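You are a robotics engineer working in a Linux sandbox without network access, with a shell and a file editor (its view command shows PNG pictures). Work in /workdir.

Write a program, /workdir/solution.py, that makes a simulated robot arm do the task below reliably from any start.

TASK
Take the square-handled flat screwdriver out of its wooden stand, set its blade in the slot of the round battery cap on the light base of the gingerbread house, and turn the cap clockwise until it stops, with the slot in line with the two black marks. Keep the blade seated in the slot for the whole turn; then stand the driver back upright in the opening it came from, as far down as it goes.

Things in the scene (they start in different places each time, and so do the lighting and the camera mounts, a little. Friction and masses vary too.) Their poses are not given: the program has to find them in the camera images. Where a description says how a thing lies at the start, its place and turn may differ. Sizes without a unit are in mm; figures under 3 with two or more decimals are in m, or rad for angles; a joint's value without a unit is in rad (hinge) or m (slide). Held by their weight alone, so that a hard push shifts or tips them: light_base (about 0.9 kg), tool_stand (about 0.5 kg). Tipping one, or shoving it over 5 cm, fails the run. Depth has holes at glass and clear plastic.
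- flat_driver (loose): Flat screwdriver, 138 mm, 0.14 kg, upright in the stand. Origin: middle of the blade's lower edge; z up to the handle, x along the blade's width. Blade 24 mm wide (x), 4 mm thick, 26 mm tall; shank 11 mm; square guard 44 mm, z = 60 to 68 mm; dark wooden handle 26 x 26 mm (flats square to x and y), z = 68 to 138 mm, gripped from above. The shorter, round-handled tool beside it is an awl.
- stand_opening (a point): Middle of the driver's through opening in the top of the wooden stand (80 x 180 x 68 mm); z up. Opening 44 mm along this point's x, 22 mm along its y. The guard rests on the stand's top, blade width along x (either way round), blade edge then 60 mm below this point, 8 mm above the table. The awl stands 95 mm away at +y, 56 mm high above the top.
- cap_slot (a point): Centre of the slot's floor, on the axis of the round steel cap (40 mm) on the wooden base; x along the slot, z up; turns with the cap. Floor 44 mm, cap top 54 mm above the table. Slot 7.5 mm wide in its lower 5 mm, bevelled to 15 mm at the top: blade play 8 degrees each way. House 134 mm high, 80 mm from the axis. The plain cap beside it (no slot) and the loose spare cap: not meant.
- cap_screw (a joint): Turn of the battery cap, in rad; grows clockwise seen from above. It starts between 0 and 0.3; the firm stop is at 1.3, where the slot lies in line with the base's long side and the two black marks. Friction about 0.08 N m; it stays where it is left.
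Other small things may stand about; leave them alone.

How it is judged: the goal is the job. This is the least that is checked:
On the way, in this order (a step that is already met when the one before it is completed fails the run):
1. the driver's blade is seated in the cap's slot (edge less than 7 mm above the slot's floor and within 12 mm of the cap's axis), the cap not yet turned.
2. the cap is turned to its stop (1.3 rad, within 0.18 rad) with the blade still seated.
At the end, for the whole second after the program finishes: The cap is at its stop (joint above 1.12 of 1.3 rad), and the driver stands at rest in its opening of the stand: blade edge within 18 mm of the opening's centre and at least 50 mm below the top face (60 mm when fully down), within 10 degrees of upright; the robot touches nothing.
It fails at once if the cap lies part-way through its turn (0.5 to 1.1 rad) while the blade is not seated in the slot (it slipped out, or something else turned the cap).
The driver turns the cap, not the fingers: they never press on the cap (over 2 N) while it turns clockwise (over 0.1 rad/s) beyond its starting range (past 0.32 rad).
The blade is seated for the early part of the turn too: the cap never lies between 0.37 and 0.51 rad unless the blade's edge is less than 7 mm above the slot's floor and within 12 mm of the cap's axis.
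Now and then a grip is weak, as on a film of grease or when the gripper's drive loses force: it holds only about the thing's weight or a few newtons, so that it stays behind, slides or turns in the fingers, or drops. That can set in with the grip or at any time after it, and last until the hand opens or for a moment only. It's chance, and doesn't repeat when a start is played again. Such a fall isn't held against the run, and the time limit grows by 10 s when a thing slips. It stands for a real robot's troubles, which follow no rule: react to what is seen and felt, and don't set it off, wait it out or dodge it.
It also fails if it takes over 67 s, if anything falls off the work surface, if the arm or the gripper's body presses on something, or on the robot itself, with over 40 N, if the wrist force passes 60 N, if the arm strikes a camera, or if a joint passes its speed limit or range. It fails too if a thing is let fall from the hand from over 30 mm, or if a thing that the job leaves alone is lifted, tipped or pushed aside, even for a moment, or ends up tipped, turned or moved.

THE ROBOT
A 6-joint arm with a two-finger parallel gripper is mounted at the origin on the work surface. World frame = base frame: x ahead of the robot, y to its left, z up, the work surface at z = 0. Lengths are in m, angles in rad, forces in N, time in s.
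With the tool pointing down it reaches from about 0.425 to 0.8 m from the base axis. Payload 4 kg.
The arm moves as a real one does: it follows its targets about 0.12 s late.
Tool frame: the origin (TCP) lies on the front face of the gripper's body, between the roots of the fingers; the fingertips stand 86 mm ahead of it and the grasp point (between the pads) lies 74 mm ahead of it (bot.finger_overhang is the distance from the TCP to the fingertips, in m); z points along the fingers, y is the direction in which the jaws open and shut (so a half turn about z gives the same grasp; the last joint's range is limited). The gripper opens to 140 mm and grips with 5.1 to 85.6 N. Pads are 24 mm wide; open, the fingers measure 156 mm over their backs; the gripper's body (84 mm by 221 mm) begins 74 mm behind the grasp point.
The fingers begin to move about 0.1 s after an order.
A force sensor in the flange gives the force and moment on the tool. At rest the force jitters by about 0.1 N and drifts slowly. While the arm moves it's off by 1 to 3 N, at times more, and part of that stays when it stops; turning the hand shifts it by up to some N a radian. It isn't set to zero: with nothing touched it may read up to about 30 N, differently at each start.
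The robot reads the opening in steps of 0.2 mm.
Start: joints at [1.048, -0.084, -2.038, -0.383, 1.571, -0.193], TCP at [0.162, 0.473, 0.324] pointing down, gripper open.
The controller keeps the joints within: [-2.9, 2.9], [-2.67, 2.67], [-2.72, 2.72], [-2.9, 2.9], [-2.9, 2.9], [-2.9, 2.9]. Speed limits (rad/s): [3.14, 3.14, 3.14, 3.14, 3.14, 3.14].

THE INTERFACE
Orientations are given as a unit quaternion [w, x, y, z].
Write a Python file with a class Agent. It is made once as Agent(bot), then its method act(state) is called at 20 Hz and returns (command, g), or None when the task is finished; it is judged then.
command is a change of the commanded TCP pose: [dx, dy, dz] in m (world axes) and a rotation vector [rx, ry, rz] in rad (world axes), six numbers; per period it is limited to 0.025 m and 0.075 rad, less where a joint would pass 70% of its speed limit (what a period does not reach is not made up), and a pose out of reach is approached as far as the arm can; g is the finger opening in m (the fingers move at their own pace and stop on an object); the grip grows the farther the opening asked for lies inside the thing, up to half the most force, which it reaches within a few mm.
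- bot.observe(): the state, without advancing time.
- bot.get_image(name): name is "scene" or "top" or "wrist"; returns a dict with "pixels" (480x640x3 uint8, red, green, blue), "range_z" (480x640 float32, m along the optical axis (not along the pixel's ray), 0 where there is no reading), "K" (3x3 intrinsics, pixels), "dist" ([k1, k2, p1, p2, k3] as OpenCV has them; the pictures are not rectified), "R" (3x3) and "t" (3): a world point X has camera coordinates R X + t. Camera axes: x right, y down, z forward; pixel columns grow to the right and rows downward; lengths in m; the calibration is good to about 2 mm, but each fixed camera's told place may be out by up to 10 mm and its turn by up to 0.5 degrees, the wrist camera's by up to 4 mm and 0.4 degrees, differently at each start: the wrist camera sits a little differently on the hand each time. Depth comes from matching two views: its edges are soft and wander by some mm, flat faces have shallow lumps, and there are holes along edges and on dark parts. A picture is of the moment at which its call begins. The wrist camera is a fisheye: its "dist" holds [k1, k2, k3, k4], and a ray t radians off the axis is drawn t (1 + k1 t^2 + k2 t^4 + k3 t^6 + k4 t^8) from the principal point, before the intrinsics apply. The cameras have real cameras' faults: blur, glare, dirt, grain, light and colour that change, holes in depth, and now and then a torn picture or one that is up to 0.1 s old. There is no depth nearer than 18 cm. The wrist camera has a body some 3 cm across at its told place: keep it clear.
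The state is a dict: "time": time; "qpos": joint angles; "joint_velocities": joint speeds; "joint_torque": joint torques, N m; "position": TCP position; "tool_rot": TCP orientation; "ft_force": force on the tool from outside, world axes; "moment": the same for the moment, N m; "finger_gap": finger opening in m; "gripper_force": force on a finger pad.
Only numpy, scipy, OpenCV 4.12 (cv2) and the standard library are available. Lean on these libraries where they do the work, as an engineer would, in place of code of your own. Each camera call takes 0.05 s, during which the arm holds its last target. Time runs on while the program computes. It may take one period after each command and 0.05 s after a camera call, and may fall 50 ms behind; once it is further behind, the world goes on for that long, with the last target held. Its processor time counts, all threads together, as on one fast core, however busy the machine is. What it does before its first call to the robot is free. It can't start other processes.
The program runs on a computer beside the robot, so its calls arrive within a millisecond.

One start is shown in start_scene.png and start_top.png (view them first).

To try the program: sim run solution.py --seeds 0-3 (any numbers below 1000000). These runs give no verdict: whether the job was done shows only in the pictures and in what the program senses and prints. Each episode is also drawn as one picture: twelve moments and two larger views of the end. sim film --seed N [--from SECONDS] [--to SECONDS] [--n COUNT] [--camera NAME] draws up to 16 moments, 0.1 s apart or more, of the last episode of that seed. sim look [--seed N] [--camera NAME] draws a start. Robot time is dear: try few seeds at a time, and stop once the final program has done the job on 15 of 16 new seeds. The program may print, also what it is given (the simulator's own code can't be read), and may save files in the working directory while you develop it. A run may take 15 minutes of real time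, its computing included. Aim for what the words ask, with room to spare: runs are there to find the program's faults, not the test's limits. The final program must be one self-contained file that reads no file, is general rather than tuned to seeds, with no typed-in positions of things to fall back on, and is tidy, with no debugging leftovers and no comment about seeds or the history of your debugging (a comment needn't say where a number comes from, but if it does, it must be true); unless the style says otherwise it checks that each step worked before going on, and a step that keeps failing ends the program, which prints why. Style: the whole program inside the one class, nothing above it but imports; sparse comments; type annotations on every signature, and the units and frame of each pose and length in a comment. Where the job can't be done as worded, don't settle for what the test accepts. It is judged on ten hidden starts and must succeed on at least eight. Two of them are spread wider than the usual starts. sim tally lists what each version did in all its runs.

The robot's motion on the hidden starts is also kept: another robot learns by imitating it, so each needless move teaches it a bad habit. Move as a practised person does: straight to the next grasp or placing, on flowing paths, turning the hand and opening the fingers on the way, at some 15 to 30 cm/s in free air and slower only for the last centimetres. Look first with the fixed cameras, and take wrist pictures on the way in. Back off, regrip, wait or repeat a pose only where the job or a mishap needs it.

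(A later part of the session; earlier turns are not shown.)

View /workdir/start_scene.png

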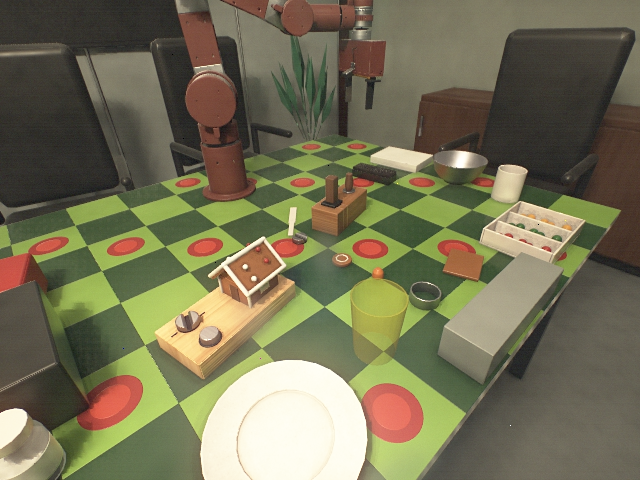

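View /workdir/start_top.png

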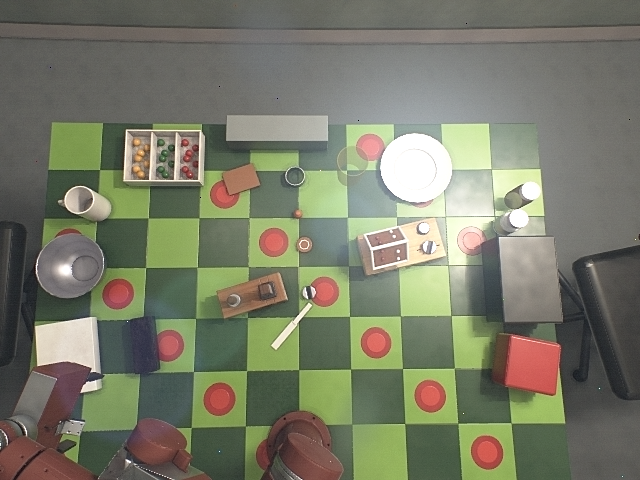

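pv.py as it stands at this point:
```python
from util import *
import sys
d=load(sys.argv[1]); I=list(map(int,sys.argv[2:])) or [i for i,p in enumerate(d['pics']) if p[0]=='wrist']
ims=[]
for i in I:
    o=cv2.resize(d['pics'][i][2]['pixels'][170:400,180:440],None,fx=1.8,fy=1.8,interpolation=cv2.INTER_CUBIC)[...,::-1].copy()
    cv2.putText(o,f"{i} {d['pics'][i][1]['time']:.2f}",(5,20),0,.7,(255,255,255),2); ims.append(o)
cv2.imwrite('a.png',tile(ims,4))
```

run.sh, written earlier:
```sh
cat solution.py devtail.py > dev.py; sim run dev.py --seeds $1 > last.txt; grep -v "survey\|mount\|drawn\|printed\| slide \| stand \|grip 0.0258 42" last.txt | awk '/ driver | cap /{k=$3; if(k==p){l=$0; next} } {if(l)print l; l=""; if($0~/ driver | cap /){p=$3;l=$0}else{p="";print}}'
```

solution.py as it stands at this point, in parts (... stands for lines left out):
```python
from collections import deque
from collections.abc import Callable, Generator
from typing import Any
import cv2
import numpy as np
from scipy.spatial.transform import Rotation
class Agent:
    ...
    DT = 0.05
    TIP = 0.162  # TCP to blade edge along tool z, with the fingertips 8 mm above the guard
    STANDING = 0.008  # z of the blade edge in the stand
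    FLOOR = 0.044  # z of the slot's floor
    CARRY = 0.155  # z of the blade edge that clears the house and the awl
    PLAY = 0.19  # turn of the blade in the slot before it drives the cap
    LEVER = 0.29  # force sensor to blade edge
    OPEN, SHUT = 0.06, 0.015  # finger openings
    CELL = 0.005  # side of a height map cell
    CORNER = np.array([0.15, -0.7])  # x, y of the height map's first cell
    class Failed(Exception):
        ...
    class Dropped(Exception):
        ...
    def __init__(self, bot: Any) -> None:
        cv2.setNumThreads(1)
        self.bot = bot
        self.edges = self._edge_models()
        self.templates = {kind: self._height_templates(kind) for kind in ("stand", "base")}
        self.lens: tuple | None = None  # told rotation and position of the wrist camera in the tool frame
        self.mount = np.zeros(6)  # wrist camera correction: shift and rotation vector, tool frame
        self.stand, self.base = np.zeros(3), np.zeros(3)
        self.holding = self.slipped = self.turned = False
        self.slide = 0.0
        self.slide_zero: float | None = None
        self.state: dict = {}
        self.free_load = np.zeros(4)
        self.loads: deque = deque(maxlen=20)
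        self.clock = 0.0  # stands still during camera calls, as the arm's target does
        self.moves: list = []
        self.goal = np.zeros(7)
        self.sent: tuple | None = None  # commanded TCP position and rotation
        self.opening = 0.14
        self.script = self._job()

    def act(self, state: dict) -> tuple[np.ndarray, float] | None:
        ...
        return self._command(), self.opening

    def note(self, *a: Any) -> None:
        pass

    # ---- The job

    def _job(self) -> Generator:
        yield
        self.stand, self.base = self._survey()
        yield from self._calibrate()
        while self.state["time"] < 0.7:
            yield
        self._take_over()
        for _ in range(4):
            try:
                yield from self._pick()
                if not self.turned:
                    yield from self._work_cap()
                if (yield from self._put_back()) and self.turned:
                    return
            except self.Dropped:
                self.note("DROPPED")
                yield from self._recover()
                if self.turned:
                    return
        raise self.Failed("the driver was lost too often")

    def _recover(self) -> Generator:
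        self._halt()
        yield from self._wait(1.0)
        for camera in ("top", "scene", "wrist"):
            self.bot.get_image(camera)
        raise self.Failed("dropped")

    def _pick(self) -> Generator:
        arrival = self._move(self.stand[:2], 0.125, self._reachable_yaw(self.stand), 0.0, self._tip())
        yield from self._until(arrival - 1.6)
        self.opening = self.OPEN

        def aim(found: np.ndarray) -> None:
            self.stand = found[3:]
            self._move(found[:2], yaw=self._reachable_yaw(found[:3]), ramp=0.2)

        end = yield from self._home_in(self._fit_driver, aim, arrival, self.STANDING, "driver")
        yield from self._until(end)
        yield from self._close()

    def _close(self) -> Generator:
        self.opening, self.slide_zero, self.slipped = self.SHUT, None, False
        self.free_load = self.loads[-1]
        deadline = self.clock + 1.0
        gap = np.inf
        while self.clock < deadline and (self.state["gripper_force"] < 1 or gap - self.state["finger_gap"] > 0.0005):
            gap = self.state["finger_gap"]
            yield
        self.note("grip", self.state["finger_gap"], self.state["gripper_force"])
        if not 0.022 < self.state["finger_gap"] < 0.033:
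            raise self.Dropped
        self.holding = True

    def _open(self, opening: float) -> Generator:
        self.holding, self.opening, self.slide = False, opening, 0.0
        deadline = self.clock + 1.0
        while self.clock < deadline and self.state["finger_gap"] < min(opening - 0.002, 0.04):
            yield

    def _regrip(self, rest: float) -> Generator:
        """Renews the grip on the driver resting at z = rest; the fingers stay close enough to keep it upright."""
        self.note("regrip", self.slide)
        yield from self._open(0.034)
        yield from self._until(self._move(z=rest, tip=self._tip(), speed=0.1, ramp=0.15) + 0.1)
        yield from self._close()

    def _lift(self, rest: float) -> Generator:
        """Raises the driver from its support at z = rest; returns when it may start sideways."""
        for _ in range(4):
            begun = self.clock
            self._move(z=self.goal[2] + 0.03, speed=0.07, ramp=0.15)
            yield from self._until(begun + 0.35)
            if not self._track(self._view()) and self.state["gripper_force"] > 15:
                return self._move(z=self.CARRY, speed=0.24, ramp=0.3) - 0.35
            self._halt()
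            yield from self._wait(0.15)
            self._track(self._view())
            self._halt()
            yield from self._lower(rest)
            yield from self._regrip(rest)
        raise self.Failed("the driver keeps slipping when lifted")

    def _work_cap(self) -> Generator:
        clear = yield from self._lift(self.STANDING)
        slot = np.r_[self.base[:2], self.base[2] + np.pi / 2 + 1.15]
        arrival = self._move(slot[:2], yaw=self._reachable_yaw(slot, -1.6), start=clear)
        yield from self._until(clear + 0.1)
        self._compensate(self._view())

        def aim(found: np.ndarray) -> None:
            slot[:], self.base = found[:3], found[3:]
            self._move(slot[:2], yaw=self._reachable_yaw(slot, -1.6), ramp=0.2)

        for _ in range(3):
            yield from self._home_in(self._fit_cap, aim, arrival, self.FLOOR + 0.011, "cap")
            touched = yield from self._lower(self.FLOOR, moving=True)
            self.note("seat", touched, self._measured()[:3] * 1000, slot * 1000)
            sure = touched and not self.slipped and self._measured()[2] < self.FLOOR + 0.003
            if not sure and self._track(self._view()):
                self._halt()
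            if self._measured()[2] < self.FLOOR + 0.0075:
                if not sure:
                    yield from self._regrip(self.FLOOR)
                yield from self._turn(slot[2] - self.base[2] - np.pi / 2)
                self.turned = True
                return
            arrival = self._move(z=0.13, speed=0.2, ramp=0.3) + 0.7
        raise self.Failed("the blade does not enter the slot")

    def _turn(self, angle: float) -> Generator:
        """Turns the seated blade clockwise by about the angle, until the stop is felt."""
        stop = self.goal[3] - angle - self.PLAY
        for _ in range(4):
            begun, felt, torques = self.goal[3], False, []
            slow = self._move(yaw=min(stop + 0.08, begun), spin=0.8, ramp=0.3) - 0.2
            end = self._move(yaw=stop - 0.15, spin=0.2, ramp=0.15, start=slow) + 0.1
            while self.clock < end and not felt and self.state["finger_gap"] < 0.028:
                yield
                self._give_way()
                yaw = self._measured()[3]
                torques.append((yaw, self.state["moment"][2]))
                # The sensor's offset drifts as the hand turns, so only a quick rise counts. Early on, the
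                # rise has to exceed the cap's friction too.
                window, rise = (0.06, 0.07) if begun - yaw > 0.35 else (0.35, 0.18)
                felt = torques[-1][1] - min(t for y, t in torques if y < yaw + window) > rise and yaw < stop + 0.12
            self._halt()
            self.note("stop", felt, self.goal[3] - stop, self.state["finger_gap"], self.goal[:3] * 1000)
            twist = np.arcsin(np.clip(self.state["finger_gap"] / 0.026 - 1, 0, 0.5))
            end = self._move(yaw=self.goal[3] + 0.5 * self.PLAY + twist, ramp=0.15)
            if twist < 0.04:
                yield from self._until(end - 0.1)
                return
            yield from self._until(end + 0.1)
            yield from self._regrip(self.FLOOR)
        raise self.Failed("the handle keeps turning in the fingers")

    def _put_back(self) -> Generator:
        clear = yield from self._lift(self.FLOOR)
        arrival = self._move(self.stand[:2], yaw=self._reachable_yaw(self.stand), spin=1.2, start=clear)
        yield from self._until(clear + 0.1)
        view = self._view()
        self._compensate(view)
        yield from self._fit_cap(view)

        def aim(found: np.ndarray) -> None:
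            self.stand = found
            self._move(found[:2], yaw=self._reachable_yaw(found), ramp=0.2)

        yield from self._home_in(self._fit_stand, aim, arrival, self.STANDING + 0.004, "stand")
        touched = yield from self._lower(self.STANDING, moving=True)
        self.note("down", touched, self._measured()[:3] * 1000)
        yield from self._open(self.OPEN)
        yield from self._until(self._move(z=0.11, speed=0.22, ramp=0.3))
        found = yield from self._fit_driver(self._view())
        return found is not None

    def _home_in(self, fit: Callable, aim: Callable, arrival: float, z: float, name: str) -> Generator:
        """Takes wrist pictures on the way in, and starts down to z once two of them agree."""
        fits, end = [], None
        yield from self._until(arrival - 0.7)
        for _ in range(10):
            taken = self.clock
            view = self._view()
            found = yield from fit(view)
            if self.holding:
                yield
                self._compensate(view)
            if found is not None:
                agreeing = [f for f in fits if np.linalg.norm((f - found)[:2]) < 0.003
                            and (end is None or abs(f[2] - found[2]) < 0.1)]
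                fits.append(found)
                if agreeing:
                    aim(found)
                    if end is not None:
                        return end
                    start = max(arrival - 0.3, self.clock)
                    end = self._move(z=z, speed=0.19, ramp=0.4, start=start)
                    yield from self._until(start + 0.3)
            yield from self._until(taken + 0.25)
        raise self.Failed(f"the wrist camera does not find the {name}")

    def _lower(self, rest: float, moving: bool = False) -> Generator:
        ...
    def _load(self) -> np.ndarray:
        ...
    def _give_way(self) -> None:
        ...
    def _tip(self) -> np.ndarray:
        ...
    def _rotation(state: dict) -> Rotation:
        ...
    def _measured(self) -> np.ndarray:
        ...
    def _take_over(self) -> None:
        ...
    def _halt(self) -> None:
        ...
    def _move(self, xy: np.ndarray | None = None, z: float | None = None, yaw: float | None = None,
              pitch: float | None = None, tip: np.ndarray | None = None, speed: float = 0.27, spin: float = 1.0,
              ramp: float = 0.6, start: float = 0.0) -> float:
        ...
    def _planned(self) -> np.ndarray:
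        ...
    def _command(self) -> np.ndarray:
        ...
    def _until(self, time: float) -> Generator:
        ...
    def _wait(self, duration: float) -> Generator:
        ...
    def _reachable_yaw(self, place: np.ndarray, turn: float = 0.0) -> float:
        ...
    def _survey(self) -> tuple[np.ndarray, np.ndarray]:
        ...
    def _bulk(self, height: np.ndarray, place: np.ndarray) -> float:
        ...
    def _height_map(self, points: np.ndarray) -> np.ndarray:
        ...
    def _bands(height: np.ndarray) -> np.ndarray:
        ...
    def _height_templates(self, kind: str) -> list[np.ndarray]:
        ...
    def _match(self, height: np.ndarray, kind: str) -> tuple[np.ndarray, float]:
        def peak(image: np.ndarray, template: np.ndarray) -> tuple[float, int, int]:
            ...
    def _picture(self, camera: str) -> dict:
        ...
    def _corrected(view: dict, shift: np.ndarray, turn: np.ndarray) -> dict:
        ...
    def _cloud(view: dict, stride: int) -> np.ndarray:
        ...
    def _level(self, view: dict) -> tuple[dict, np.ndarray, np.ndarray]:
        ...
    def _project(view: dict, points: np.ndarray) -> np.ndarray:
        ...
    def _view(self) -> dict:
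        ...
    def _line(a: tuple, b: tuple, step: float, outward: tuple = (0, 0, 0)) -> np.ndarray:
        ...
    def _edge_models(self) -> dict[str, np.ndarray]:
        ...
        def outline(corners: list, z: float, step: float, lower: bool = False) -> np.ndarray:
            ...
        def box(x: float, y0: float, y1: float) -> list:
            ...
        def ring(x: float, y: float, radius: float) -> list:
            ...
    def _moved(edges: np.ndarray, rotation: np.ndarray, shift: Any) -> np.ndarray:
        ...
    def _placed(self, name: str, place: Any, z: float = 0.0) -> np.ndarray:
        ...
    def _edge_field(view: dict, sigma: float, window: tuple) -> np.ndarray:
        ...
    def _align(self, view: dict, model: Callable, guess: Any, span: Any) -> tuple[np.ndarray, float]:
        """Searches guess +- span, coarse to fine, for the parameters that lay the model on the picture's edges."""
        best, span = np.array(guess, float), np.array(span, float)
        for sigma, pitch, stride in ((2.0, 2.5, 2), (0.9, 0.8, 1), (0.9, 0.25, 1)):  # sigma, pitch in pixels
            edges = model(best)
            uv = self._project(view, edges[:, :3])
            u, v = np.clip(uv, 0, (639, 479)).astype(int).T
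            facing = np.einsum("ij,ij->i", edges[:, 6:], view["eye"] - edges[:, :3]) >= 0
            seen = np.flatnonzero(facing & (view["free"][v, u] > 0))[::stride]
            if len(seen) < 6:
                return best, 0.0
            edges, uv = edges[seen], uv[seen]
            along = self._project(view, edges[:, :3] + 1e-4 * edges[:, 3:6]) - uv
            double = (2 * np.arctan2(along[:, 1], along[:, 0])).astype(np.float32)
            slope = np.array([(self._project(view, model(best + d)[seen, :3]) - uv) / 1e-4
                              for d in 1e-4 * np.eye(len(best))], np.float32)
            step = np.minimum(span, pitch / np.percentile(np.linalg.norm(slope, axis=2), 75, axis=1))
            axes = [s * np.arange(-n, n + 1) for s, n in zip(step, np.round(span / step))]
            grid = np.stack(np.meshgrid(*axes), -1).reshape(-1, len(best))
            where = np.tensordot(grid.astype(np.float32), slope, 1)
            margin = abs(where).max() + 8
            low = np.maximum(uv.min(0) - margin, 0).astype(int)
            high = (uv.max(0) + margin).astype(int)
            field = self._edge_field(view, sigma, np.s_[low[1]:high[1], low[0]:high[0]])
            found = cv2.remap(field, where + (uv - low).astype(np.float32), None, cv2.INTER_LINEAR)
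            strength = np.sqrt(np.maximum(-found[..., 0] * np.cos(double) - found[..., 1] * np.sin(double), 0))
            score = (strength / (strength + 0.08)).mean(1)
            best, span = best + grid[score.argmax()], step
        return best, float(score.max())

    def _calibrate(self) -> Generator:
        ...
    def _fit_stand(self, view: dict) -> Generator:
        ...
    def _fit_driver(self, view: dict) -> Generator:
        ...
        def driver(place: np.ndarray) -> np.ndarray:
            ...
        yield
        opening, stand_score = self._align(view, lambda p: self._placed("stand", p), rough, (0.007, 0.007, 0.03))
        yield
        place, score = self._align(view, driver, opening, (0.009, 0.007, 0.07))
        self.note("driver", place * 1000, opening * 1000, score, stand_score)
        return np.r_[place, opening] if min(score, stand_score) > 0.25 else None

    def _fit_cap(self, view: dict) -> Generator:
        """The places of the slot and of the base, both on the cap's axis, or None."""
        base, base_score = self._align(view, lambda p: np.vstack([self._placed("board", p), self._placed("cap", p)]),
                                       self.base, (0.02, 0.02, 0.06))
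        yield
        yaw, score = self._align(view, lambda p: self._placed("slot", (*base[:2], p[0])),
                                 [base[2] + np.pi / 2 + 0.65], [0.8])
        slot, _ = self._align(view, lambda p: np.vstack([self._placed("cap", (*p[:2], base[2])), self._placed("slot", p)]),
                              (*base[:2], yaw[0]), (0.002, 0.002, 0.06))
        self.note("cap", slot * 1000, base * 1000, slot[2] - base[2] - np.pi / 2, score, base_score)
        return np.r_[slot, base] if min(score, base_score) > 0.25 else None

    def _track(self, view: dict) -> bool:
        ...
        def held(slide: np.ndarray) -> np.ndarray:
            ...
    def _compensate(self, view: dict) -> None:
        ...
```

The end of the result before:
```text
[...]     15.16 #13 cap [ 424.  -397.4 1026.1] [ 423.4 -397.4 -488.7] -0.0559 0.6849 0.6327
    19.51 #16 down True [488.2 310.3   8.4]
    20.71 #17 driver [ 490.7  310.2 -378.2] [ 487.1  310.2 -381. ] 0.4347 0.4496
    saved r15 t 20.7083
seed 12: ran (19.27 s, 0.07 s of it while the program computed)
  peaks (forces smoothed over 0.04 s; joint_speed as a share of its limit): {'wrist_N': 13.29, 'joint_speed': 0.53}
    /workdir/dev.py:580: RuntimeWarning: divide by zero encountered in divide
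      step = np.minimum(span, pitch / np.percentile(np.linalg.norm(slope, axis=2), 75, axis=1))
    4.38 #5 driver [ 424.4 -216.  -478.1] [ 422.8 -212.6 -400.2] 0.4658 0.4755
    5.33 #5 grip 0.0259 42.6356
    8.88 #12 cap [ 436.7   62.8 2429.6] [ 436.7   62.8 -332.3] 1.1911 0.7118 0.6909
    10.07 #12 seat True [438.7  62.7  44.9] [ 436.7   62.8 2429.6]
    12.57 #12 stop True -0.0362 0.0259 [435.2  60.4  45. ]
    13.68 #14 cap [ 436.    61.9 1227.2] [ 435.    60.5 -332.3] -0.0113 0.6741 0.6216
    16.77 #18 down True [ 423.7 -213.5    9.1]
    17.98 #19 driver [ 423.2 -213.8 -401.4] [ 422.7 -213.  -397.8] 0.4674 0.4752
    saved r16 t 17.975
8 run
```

```bash
cd /workdir; grep -A200 "^seed 6" last.txt | grep "slide\|SLIP\|^seed [0-9]*:" | head -60 | cut -c1-60 | paste - - - ; grep -A40 "^seed 12:" last.txt | grep " cap "; python3 pv.py r11 7 10 11 12; mv a.png b.png; python3 pv.py r12 6 7 8 9; mv a.png c.png; python3 pv.py r16 8 9 10 11;mv a.png d.png; python3 pv.py r13 10 11 12 16; python3 -c "
import cv2,numpy as np
cv2.imwrite('a.png',np.vstack([cv2.imread(f+'.png') for f in 'bcda']))"
```

View /workdir/a.png

```text
seed 6: ran (18.02 s, 0.07 s of it while the program compute	    5.17 #6 slide 0.4474 0.4149	    5.78 #7 slide -3.4960 0.5488
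    7.08 #8 slide -1.1187 0.5508	    7.42 #9 slide -3.4960 0.6108	    7.92 #10 slide -0.7728 0.6048
    11.82 #11 slide -1.1187 0.5247	    12.28 #12 slide -3.6948 0.6250	    12.28 #12 SLIP
    13.62 #13 slide -4.5780 0.5225	    13.93 #14 slide -2.0724 0.5602	    14.22 #15 slide -3.8341 0.5596
    14.68 #16 slide -2.0724 0.5527	seed 7: ran (20.62 s, 0.07 s of it while the program compute	    5.82 #6 slide 8.3561 0.5385
    5.82 #6 SLIP	    6.07 #7 slide 7.9723 0.5307	    8.22 #8 slide 5.9205 0.5268
    8.82 #9 slide 5.9205 0.5804	    9.72 #10 slide 6.2470 0.5957	    10.02 #11 slide 6.2470 0.5913
    10.52 #12 slide 6.2470 0.6156	    14.92 #13 slide 4.7428 0.5451	    15.37 #14 slide 4.7428 0.5731
    16.22 #15 slide 4.3348 0.5725	    16.52 #16 slide 4.0002 0.6002	    17.02 #17 slide 6.2470 0.5362
seed 8: ran (18.48 s, 0.08 s of it while the program compute	    4.38 #6 slide -2.2279 0.4629	    4.98 #7 slide -2.2279 0.5801
    6.83 #8 slide -2.2279 0.6548	    7.18 #9 slide -2.2279 0.6358	    7.68 #10 slide -2.2279 0.6581
    11.88 #11 slide -3.8294 0.6069	    12.33 #12 slide -3.8294 0.6323	    14.13 #13 slide -2.2279 0.6314
    14.43 #14 slide -2.2279 0.6221	    14.93 #15 slide -2.2279 0.5939	seed 9: ran (20.03 s, 0.08 s of it while the program compute
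    6.13 #6 slide -0.6374 0.3182	    6.73 #7 slide -1.4561 0.4691	    8.73 #8 slide -0.3476 0.5020
    9.03 #9 slide -1.1122 0.5279	    9.53 #10 slide 1.4634 0.4846	    13.33 #11 slide -0.4244 0.4971
    13.78 #12 slide -0.4244 0.5237	    15.73 #13 slide 1.1122 0.4666	    16.03 #14 slide -0.4244 0.5517
    16.53 #15 slide -0.7683 0.5044	seed 10: ran (19.37 s, 0.12 s of it while the program comput	    5.03 #6 slide -0.2675 0.4230
    5.62 #7 slide 2.7425 0.6170	    7.72 #8 slide 1.2133 0.6001	    8.07 #9 slide 1.2133 0.6092
    8.57 #10 slide 2.7425 0.6185	    12.47 #11 slide 2.6221 0.6106	    12.93 #12 slide 2.6221 0.6303
    15.03 #13 slide 0.7737 0.6358	    15.32 #14 slide 1.2133 0.6146	    15.82 #15 slide 2.7425 0.6013
    7.33 #8 cap [ 439.2   60.2 2518.1] [ 437.4   61.4 -328.3] 1.2756 0.6050 0.5199
    7.67 #9 cap [ 436.9   62.2 1620.5] [ 436.8   62.  -328.2] 0.3779 0.1210 0.5802
    8.03 #10 cap [ 436.6   62.9 2481.3] [ 436.5   63.  -331.8] 1.2423 0.7176 0.6854
    8.38 #11 cap [ 436.7   62.8 2453.4] [ 436.7   62.8 -335.4] 1.2180 0.7342 0.7006
    8.88 #12 cap [ 436.7   62.8 2429.6] [ 436.7   62.8 -332.3] 1.1911 0.7118 0.6909
    13.68 #14 cap [ 436.    61.9 1227.2] [ 435.    60.5 -332.3] -0.0113 0.6741 0.6216
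```

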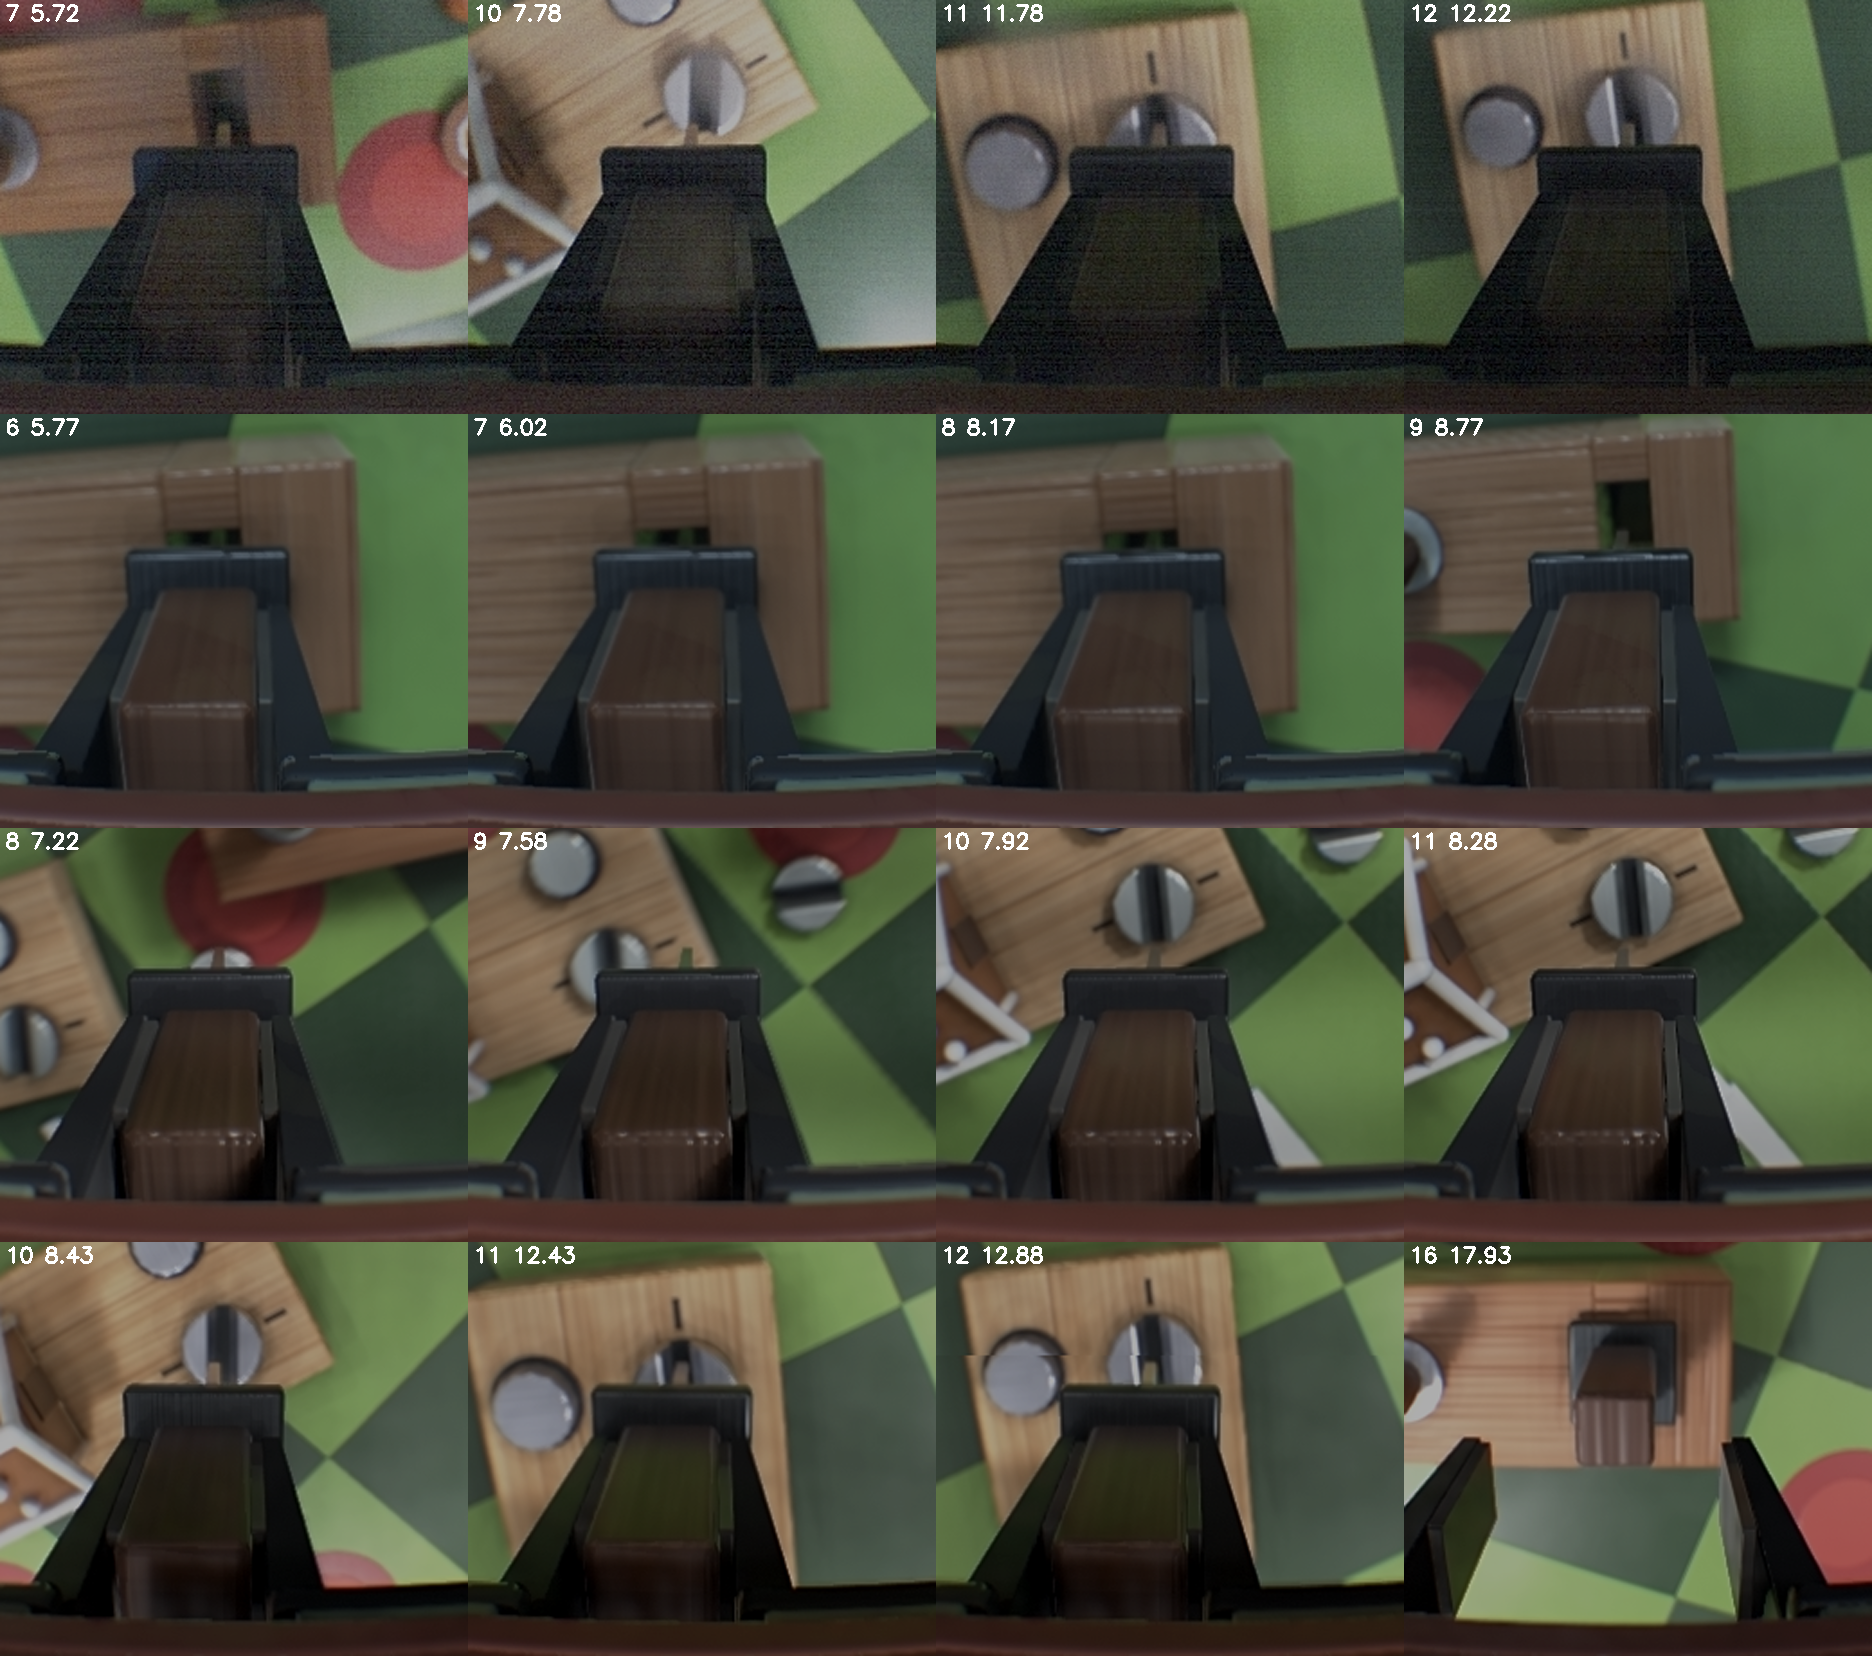

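```bash
cd /workdir; python3 - <<'E'
s=open('solution.py').read()
def rep(a,b):
    global s
    assert s.count(a)>=1,a
    s=s.replace(a,b)
def cut(a,b,new):
    global s
    i=s.index(a); j=s.index(b,i) if b else len(s)
    s=s[:i]+new+s[j:]
cut("    def _fit_cap(self",None,'''    def _fit_cap(self, view: dict, middle: float = 1.15, span: float = 0.25) -> Generator:
        """The places of the slot and of the base, both on the cap's axis, or None.

        The slot is sought within span of middle, short of its stop; its yaw is NaN if it does not show."""
        base, base_score = self._align(view, lambda p: np.vstack([self._placed("board", p), self._placed("cap", p)]),
                                       self.base, (0.02, 0.02, 0.06))
        yield
        (yaw,), score = self._align(view, lambda p: self._placed("slot", (*base[:2], p[0])),
                                    [base[2] + np.pi / 2 + middle], [span])
        self.note("cap", base * 1000, yaw - base[2] - np.pi / 2, score, base_score)
        return np.r_[base[:2], yaw if score > 0.3 else np.nan, base] if base_score > 0.25 else None

    def _track(self, view: dict, least: float = 0.011) -> bool:
        """Updates how far the driver has slid down in the fingers, if by more than least; returns whether."""
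        def held(slide: np.ndarray) -> np.ndarray:
            tip = view["hand"] @ (-0.0008, 0, self.TIP + slide[0])
            return self._moved(self.edges["held"], view["hand"] * (1, -1, -1), view["tcp"] + tip)

        view = dict(view, free=np.ones((480, 640), np.uint8))
        (slide,), score = max((self._align(view, held, [guess], [0.01]) for guess in (0.0, 0.018, 0.036, 0.054)),
                              key=lambda fit: fit[1])
        self.note("slide", slide * 1000, score)
        if score < 0.3 or abs(slide - self.slide) < least:
            return False
        self.note("SLIP", slide)
        self.slide = slide
        return True

    def _compensate(self, view: dict) -> None:
        """Keeps the blade on its path if the driver has slid."""
        if self._track(view):
            self._move(tip=self._tip(), ramp=0.2)
''')
rep("pitch / np.percentile(np.linalg.norm(slope, axis=2), 75, axis=1))","pitch / np.linalg.norm(slope, axis=2).mean(1))")
cut("    def _job(self","    def _home_in",'''    def _job(self) -> Generator:
        yield
        self.stand, self.base = self._survey()
        yield from self._calibrate()
        while self.state["time"] < 0.7:
            yield
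        self._take_over()
        for _ in range(4):
            try:
                yield from self._pick()
                clear = yield from self._lift(self.STANDING)
                clear = yield from self._work_cap(clear)
                yield from self._put_back(clear)
                return
            except self.Dropped:
                self.note("DROPPED")
                yield from self._recover()
                if self.turned:
                    return
        raise self.Failed("the driver was lost too often")

    def _recover(self) -> Generator:
        self._halt()
        yield from self._wait(1.0)
        for camera in ("top", "scene", "wrist"):
            self.bot.get_image(camera)
        raise self.Failed("dropped")

    def _pick(self) -> Generator:
        arrival = self._move(self.stand[:2], 0.125, self._reachable_yaw(self.stand), 0.0, self._tip())
        yield from self._until(arrival - 1.6)
        self.opening = self.OPEN

        def aim(found: np.ndarray) -> None:
            self.stand = found[3:]
            self._move(found[:2], yaw=self._reachable_yaw(found[:3]), ramp=0.2)

        end = yield from self._home_in(self._fit_driver, aim, arrival, self.STANDING, "driver")
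        yield from self._until(end)
        yield from self._close()

    def _close(self) -> Generator:
        self.opening, self.free_load = self.SHUT, self.loads[-1]
        deadline, gap = self.clock + 1.0, np.inf
        while self.clock < deadline and (self.state["gripper_force"] < 1 or gap - self.state["finger_gap"] > 0.0005):
            gap = self.state["finger_gap"]
            yield
        self.note("grip", self.state["finger_gap"], self.state["gripper_force"])
        if not 0.022 < self.state["finger_gap"] < 0.036:
            raise self.Dropped
        self.holding = True

    def _open(self, opening: float) -> Generator:
        self.holding, self.opening, self.slide = False, opening, 0.0
        deadline = self.clock + 1.0
        while self.clock < deadline and self.state["finger_gap"] < min(opening - 0.002, 0.04):
            yield

    def _regrip(self, rest: float) -> Generator:
        """Renews the grip on the driver resting at z = rest; the fingers stay close enough to keep it upright."""
        self.note("regrip", self.slide)
        yield from self._open(0.034)
        yield from self._until(self._move(z=rest, tip=self._tip(), speed=0.1, ramp=0.15) + 0.1)
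        yield from self._close()

    def _weak(self) -> bool:
        return self.state["gripper_force"] < 20

    def _lift(self, rest: float) -> Generator:
        """Raises the driver from its support at z = rest; returns when it may start sideways."""
        for _ in range(4):
            if not self._weak():
                self._move(z=self.goal[2] + 0.04, speed=0.08, ramp=0.15)
                yield from self._wait(0.42)
                if not self._track(self._view()) and not self._weak():
                    return self._move(z=self.CARRY, speed=0.24, ramp=0.3) - 0.35
                self._halt()
                yield from self._wait(0.1)
                self._track(self._view(), 0.0)
                self._halt()
                yield from self._lower(rest)
            yield from self._regrip(rest)
        raise self.Failed("the driver keeps slipping when lifted")

    def _work_cap(self, clear: float) -> Generator:
        """Seats the blade, turns the cap and lifts the blade out; returns when it may start sideways."""
        slot = np.r_[self.base[:2], self.base[2] + np.pi / 2 + 1.15]

        def aim(found: np.ndarray) -> None:
            slot[:], self.base = np.where(np.isnan(found[:3]), slot, found[:3]), found[3:]
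            self._move(slot[:2], yaw=self._reachable_yaw(slot, -1.65), ramp=0.2)

        for _ in range(3):
            arrival = self._move(slot[:2], yaw=self._reachable_yaw(slot, -1.65), start=clear)
            yield from self._home_in(self._fit_cap, aim, arrival, self.FLOOR + 0.011, "cap")
            if not (yield from self._seat()):
                clear = self._move(z=self.CARRY, speed=0.2, ramp=0.3) - 0.5
                continue
            self.turned = yield from self._turn(slot[2] - self.base[2] - np.pi / 2)
            clear = yield from self._lift(self.FLOOR)
            if not self.turned:
                yield from self._until(clear + 0.5)
                found = yield from self._fit_cap(self._view(), 0.65, 0.8)
                self.turned = found is not None and found[2] - found[5] - np.pi / 2 < 0.12
            if self.turned:
                return clear
        raise self.Failed("the blade does not take hold in the slot")

    def _seat(self) -> Generator:
        """Feels for the slot's floor; returns whether the blade stands on it, firmly held."""
        touched = yield from self._lower(self.FLOOR, moving=True)
        self.note("seat", touched, self._measured()[:3] * 1000)
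        if self._measured()[2] > self.FLOOR + 0.003 and self._track(self._view(), 0.0):
            self._halt()
        above = self._measured()[2] - self.FLOOR
        if above > 0.008:
            return False
        if above > 0.003 or self.slide > 0.02 or self._weak() or not touched:
            yield from self._regrip(self.FLOOR)
        return True

    def _turn(self, angle: float) -> Generator:
        """Turns the seated blade clockwise by about the angle; returns whether the stop was felt there."""
        stop = self.goal[3] - angle - self.PLAY
        for _ in range(4):
            begun, felt, torques = self.goal[3], False, []
            slow = self._move(yaw=min(stop + 0.08, begun), spin=0.8, ramp=0.3) - 0.2
            end = self._move(yaw=stop - 0.18, spin=0.2, ramp=0.15, start=slow) + 0.1
            while self.clock < end and not felt and self.state["finger_gap"] < 0.028:
                yield
                self._give_way()
                yaw = self._measured()[3]
                torques.append((yaw, self.state["moment"][2]))
                # The sensor's offset drifts as the hand turns, so only a quick rise counts. Early on, the
                # rise has to exceed the cap's friction too.
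                window, rise = (0.06, 0.07) if begun - yaw > 0.35 else (0.35, 0.18)
                felt = torques[-1][1] - min(t for y, t in torques if y < yaw + window) > rise and yaw < stop + 0.12
            self._halt()
            self.note("stop", felt, self.goal[3] - stop, self.state["finger_gap"], self.goal[:3] * 1000)
            twist = np.arcsin(np.clip(self.state["finger_gap"] / 0.026 - 1, 0, 0.5))
            end = self._move(yaw=self.goal[3] + 0.5 * self.PLAY + twist, ramp=0.15)
            if twist < 0.04:
                yield from self._until(end - 0.1)
                return felt
            yield from self._until(end + 0.1)
            yield from self._regrip(self.FLOOR)
        raise self.Failed("the handle keeps turning in the fingers")

    def _put_back(self, clear: float) -> Generator:
        def aim(found: np.ndarray) -> None:
            self.stand = found
            self._move(found[:2], yaw=self._reachable_yaw(found), ramp=0.2)

        for _ in range(3):
            arrival = self._move(self.stand[:2], yaw=self._reachable_yaw(self.stand), spin=1.2, start=clear)
            yield from self._home_in(self._fit_stand, aim, arrival, self.STANDING + 0.007, "stand")
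            touched = yield from self._lower(self.STANDING, moving=True)
            self.note("down", touched, self._measured()[:3] * 1000)
            if self._measured()[2] > self.STANDING + 0.012 and self._track(self._view(), 0.0):
                self._halt()
            if self._measured()[2] < self.STANDING + 0.015:
                yield from self._open(self.OPEN)
                yield from self._until(self._move(z=0.11, tip=self._tip(), speed=0.22, ramp=0.3))
                for _ in range(3):
                    if (yield from self._fit_driver(self._view())) is not None:
                        return
                raise self.Dropped
            clear = self._move(z=self.CARRY, speed=0.2, ramp=0.3) - 0.5
        raise self.Failed("the driver does not go into its opening")

''')
rep("        self.slide_zero: float | None = None\n","")
rep("self.holding = self.slipped = self.turned = False","self.holding = self.turned = False")
rep('''        yield from self._until(arrival - 0.7)
''','''        watch = self.clock + 0.5
        while self.clock < arrival - 0.7:
            if self.holding and watch < self.clock < arrival - 1.0:
                self._compensate(self._view())
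                watch = self.clock + 0.9
            yield
''')
open('solution.py','w').write(s)
E
bash run.sh 13-28
```

```text
seed 13: ran (19.42 s, 0.07 s of it while the program computed)
  peaks (forces smoothed over 0.04 s; joint_speed as a share of its limit): {'wrist_N': 4.75, 'joint_speed': 0.48}
    4.72 #5 driver [ 588.6 -253.4 -565.4] [ 587.5 -250.5 -509.9] 0.4855 0.4848
    9.17 #11 cap [ 459.7   98.6 -249.4] 1.1500 0.7216 0.6787
    10.22 #11 seat True [460.2  98.6  44.9]
    12.57 #11 stop True -0.0166 0.0258 [459.1  97.5  45. ]
    16.92 #16 down True [ 587.8 -250.5    9. ]
    18.12 #17 driver [ 588.6 -251.2 -525.3] [ 586.6 -250.2 -512.6] 0.5123 0.4961
    saved r17 t 18.1167
seed 14: ran (20.17 s, 0.07 s of it while the program computed)
  peaks (forces smoothed over 0.04 s; joint_speed as a share of its limit): {'wrist_N': 8.26, 'joint_speed': 0.44}
    4.97 #5 driver [ 502.  -357.4  219.8] [ 501.4 -359.2  200.5] 0.4990 0.4169
    9.53 #11 cap [588.8  96.3 345.9] 1.0711 0.7348 0.6653
    10.68 #11 seat True [589.6  96.3  44.9]
    12.88 #11 stop True -0.0064 0.0258 [588.7  95.2  45. ]
    17.68 #17 down True [ 503.7 -359.4    9. ]
    18.88 #18 driver [ 504.  -360.2  208.6] [ 501.8 -358.8  199.9] 0.5174 0.4241
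    saved r20 t 18.875
seed 15: ran (19.32 s, 0.07 s of it while the program computed)
  peaks (forces smoothed over 0.04 s; joint_speed as a share of its limit): {'wrist_N': 6.67, 'joint_speed': 0.27}
    3.38 #5 driver [ 499.3  148.5 -185. ] [ 495.8  146.9 -165.9] 0.5268 0.4578
    4.33 #5 grip 0.0259 42.3880
    8.12 #11 cap [ 467.7 -374.4 -470.3] 1.0278 0.7748 0.6410
    9.28 #11 seat True [ 468.2 -374.7   44.8]
    11.57 #11 stop True -0.0372 0.0259 [ 466.7 -374.6   44.8]
    16.82 #18 down True [497.  147.3   8.9]
    18.02 #19 driver [ 497.3  147.5 -155.3] [ 495.7  147.1 -169.5] 0.5390 0.4567
    saved r19 t 18.025
seed 16: ran (18.02 s, 0.07 s of it while the program computed)
  peaks (forces smoothed over 0.04 s; joint_speed as a share of its limit): {'wrist_N': 13.42, 'joint_speed': 0.47}
    4.78 #6 driver [ 462.1 -226.1  291.2] [ 458.1 -224.4  345.4] 0.4374 0.3796
    8.12 #11 cap [ 544.9    1.6 -164.1] 1.0901 0.7166 0.6825
    9.32 #11 seat True [546.6   1.6  44.8]
    11.57 #11 stop True -0.0118 0.0258 [543.7  -0.3  44.9]
    15.53 #16 down True [ 461.3 -227.6    9. ]
    16.73 #17 driver [ 463.2 -228.3  385.7] [ 459.2 -225.7  349.5] 0.5458 0.4412
    saved r18 t 16.725
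seed 17: ran (19.4 s, 0.05 s of it while the program computed)
  peaks (forces smoothed over 0.04 s; joint_speed as a share of its limit): {'wrist_N': 9.76, 'joint_speed': 0.25}
    3.45 #5 driver [548.  164.8  36. ] [551.3 166.7 102.1] 0.4744 0.5013
    8.40 #11 cap [ 545.6 -411.1 -152.2] 0.9656 0.7642 0.6666
    9.55 #11 seat True [ 546.1 -411.3   44.8]
    11.65 #11 stop True -0.0123 0.0258 [ 544.8 -412.4   44.8]
    16.90 #17 down True [553.7 167.1   8.9]
    18.10 #18 driver [554.1 166.6 128.8] [551.8 167.3 105.1] 0.4989 0.5346
    saved r21 t 18.1
seed 18: ran (21.08 s, 0.08 s of it while the program computed)
  peaks (forces smoothed over 0.04 s; joint_speed as a share of its limit): {'wrist_N': 12.25, 'joint_speed': 0.27}
    5.13 #5 driver [ 592.8 -346.6  140.4] [ 594.7 -344.6   59.9] 0.4106 0.4110
    10.08 #11 cap [ 440.8  144.3 -400.8] 1.0032 0.6380 0.5315
    11.28 #11 seat True [442.8 144.8  45.2]
    13.58 #11 stop True -0.0435 0.0258 [441.3 144.4  45.2]
    18.58 #17 down True [ 596.9 -345.9    9.2]
    19.78 #18 driver [ 598.2 -345.9   38.8] [ 594.6 -344.8   57.8] 0.4363 0.4341
    saved r23 t 19.7833
seed 19: ran (20.62 s, 0.07 s of it while the program computed)
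  peaks (forces smoothed over 0.04 s; joint_speed as a share of its limit): {'wrist_N': 8.79, 'joint_speed': 0.25}
    4.82 #5 driver [ 629.2 -254.9   18.1] [ 625.6 -256.9   23. ] 0.5242 0.5061
    9.87 #11 cap [ 547.8  181.7 -446.2] 1.1280 0.7862 0.6135
    11.02 #11 seat True [548.1 182.1  45.1]
    13.37 #11 stop True -0.0224 0.0258 [547.9 181.8  45.1]
    18.12 #17 down True [ 627.4 -257.9    9.1]
    19.32 #18 driver [ 626.9 -258.3   35.3] [ 625.1 -257.    20.9] 0.5642 0.4854
    saved r22 t 19.3167
seed 20: ran (19.62 s, 0.07 s of it while the program computed)
  peaks (forces smoothed over 0.04 s; joint_speed as a share of its limit): {'wrist_N': 3.84, 'joint_speed': 0.38}
    4.72 #6 driver [ 482.  -193.4  449.1] [ 482.5 -194.5  468.2] 0.4954 0.4562
    6.38 #7 WEAK 30.8716 0.0259
    9.07 #12 cap [490.3 150.9   8.1] 1.2179 0.6957 0.6965
    10.22 #12 seat True [492.  151.   44.2]
    12.72 #12 stop True -0.0295 0.0259 [490.8 150.4  44. ]
    17.12 #17 down True [ 484.9 -195.5    6.8]
    17.18 #17 WEAK-END 30.2599 0.0259
    18.32 #18 driver [ 483.9 -196.2  490. ] [ 483.9 -194.4  481.5] 0.4841 0.4435
    saved r24 t 18.325
seed 21: ran (21.57 s, 0.07 s of it while the program computed)
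  peaks (forces smoothed over 0.04 s; joint_speed as a share of its limit): {'wrist_N': 9.3, 'joint_speed': 0.44}
    3.88 #6 driver [ 561.2  160.9 -317. ] [ 562.1  161.5 -385.2] 0.5802 0.4947
    7.97 #11 cap [ 438.2 -176.5 -406.4] 1.1690 0.7478 0.6551
    11.88 #11 seat True [ 438.6 -176.5   44.7]
    14.32 #11 stop True -0.0322 0.0258 [ 438.7 -176.3   44.8]
    19.07 #17 down True [563.7 162.6   8.8]
    20.27 #18 driver [ 564.9  163.2 -361.6] [ 561.8  162.7 -395.6] 0.5049 0.4967
    saved r25 t 20.275
seed 22: ran (21.86 s, 0.06 s of it while the program computed)
  peaks (forces smoothed over 0.04 s; joint_speed as a share of its limit): {'wrist_N': 7.89, 'joint_speed': 0.29}
    5.26 #5 driver [ 589.5 -401.7  326.2] [ 589.2 -402.7  336.6] 0.4306 0.4505
    10.36 #11 cap [572.4 233.9 155.4] 1.1682 0.7263 0.6904
    11.51 #11 seat True [572.9 234.2  45.1]
    13.91 #11 stop True -0.0224 0.0258 [571.7 232.3  45.1]
    19.36 #17 down True [ 590.3 -405.2    9.2]
    20.56 #18 driver [ 592.1 -405.3  340.8] [ 588.6 -404.3  334.6] 0.4021 0.4506
    saved r27 t 20.5583
seed 23: ran (18.47 s, 0.07 s of it while the program computed)
  peaks (forces smoothed over 0.04 s; joint_speed as a share of its limit): {'wrist_N': 8.69, 'joint_speed': 0.28}
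    3.58 #5 driver [ 592.6  192.8 -374.4] [ 592.6  193.7 -295.7] 0.4583 0.3497
    7.83 #10 cap [ 418.2 -163.2 -401.4] 1.1500 0.7386 0.6527
    8.97 #10 seat True [ 418.9 -163.5   44.9]
    11.38 #10 stop True -0.0264 0.0258 [ 417.5 -163.6   44.9]
    15.97 #16 down True [600.  192.7   8.9]
    17.18 #17 driver [ 599.7  193.  -264.9] [ 592.7  193.8 -292.4] 0.4825 0.3729
    saved r26 t 17.175
seed 24: ran (18.77 s, 0.07 s of it while the program computed)
  peaks (forces smoothed over 0.04 s; joint_speed as a share of its limit): {'wrist_N': 14.38, 'joint_speed': 0.57}
    4.28 #5 driver [ 432.6 -196.3 -327.2] [ 430.2 -197.5 -414.7] 0.4862 0.4597
    5.22 #5 grip 0.0259 42.5331
    8.47 #11 cap [460.2  83.  -11.1] 1.3500 0.4303 0.5669
    9.68 #11 seat True [461.6  83.3  45.2]
    12.18 #11 stop True 0.0034 0.0258 [459.3  81.   45.3]
    16.27 #16 down True [ 432.5 -198.3    9.3]
    17.48 #17 driver [ 432.6 -198.4 -425.5] [ 430.2 -196.4 -425.5] 0.5024 0.4664
    saved r28 t 17.475
seed 25: ran (18.66 s, 0.06 s of it while the program computed)
  peaks (forces smoothed over 0.04 s; joint_speed as a share of its limit): {'wrist_N': 5.17, 'joint_speed': 0.27}
    3.66 #5 driver [520.9  59.3 235.3] [523.3  58.4 277. ] 0.4933 0.4013
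    4.61 #5 grip 0.0259 42.5406
    7.86 #10 cap [ 374.5 -300.6 -139.9] 1.0896 0.7403 0.6669
    9.01 #10 seat True [ 375.  -300.7   44.7]
    11.36 #10 stop True -0.0317 0.0259 [ 374.1 -300.7   44.8]
    16.16 #16 down True [524.2  58.4   8.8]
    17.36 #17 driver [524.8  58.1 259.9] [522.8  58.3 274.2] 0.5434 0.4218
    saved r29 t 17.3583
seed 26: ran (21.63 s, 0.08 s of it while the program computed)
  peaks (forces smoothed over 0.04 s; joint_speed as a share of its limit): {'wrist_N': 9.6, 'joint_speed': 0.45}
    4.23 #7 driver [ 569.   179.  -273.6] [ 571.5  177.2 -334.9] 0.4034 0.3884
    10.13 #14 cap [ 442.2 -427.6  190.2] 1.1683 0.6686 0.5543
    11.38 #14 seat True [ 443.5 -428.6   44.7]
    13.73 #14 stop True -0.0120 0.0258 [ 442.3 -429.3   44.7]
    19.13 #20 down True [572.6 178.1   8.8]
    20.33 #21 driver [ 573.8  177.8 -334. ] [ 570.1  177.8 -352.9] 0.3904 0.3721
    saved r32 t 20.3333
seed 27: ran (21.4 s, 0.05 s of it while the program computed)
  peaks (forces smoothed over 0.04 s; joint_speed as a share of its limit): {'wrist_N': 11.54, 'joint_speed': 0.25}
    4.65 #5 driver [ 498.3 -268.4 -287.1] [ 496.2 -267.3 -311. ] 0.4686 0.4263
    5.60 #5 grip 0.0259 42.2685
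    10.30 #12 cap [ 483.7  244.9 -173.8] 1.0127 0.7622 0.6257
    11.55 #12 seat True [485.6 245.9  44.9]
    13.90 #12 stop True -0.0512 0.0259 [483.8 244.5  45. ]
    18.90 #18 down True [ 497.7 -268.3    9. ]
    20.10 #19 driver [ 498.5 -268.8 -305.4] [ 496.  -267.  -314.1] 0.5046 0.4292
    saved r31 t 20.1
seed 28: ran (19.22 s, 0.07 s of it while the program computed)
  peaks (forces smoothed over 0.04 s; joint_speed as a share of its limit): {'wrist_N': 7.76, 'joint_speed': 0.31}
    3.67 #5 driver [566.7  83.5 468.5] [564.7  83.  440.4] 0.3888 0.3955
    7.78 #10 cap [ 550.9 -240.7 -479.3] 1.2767 0.6910 0.5894
    8.93 #10 seat True [ 551.5 -240.9   44.8]
    11.47 #10 stop True -0.0250 0.0258 [ 550.3 -241.2   44.9]
    16.73 #16 down True [566.4  83.7   8.9]
    17.93 #17 driver [566.7  83.2 418.9] [564.3  83.2 438. ] 0.4103 0.4156
    saved r30 t 17.925
16 run
```

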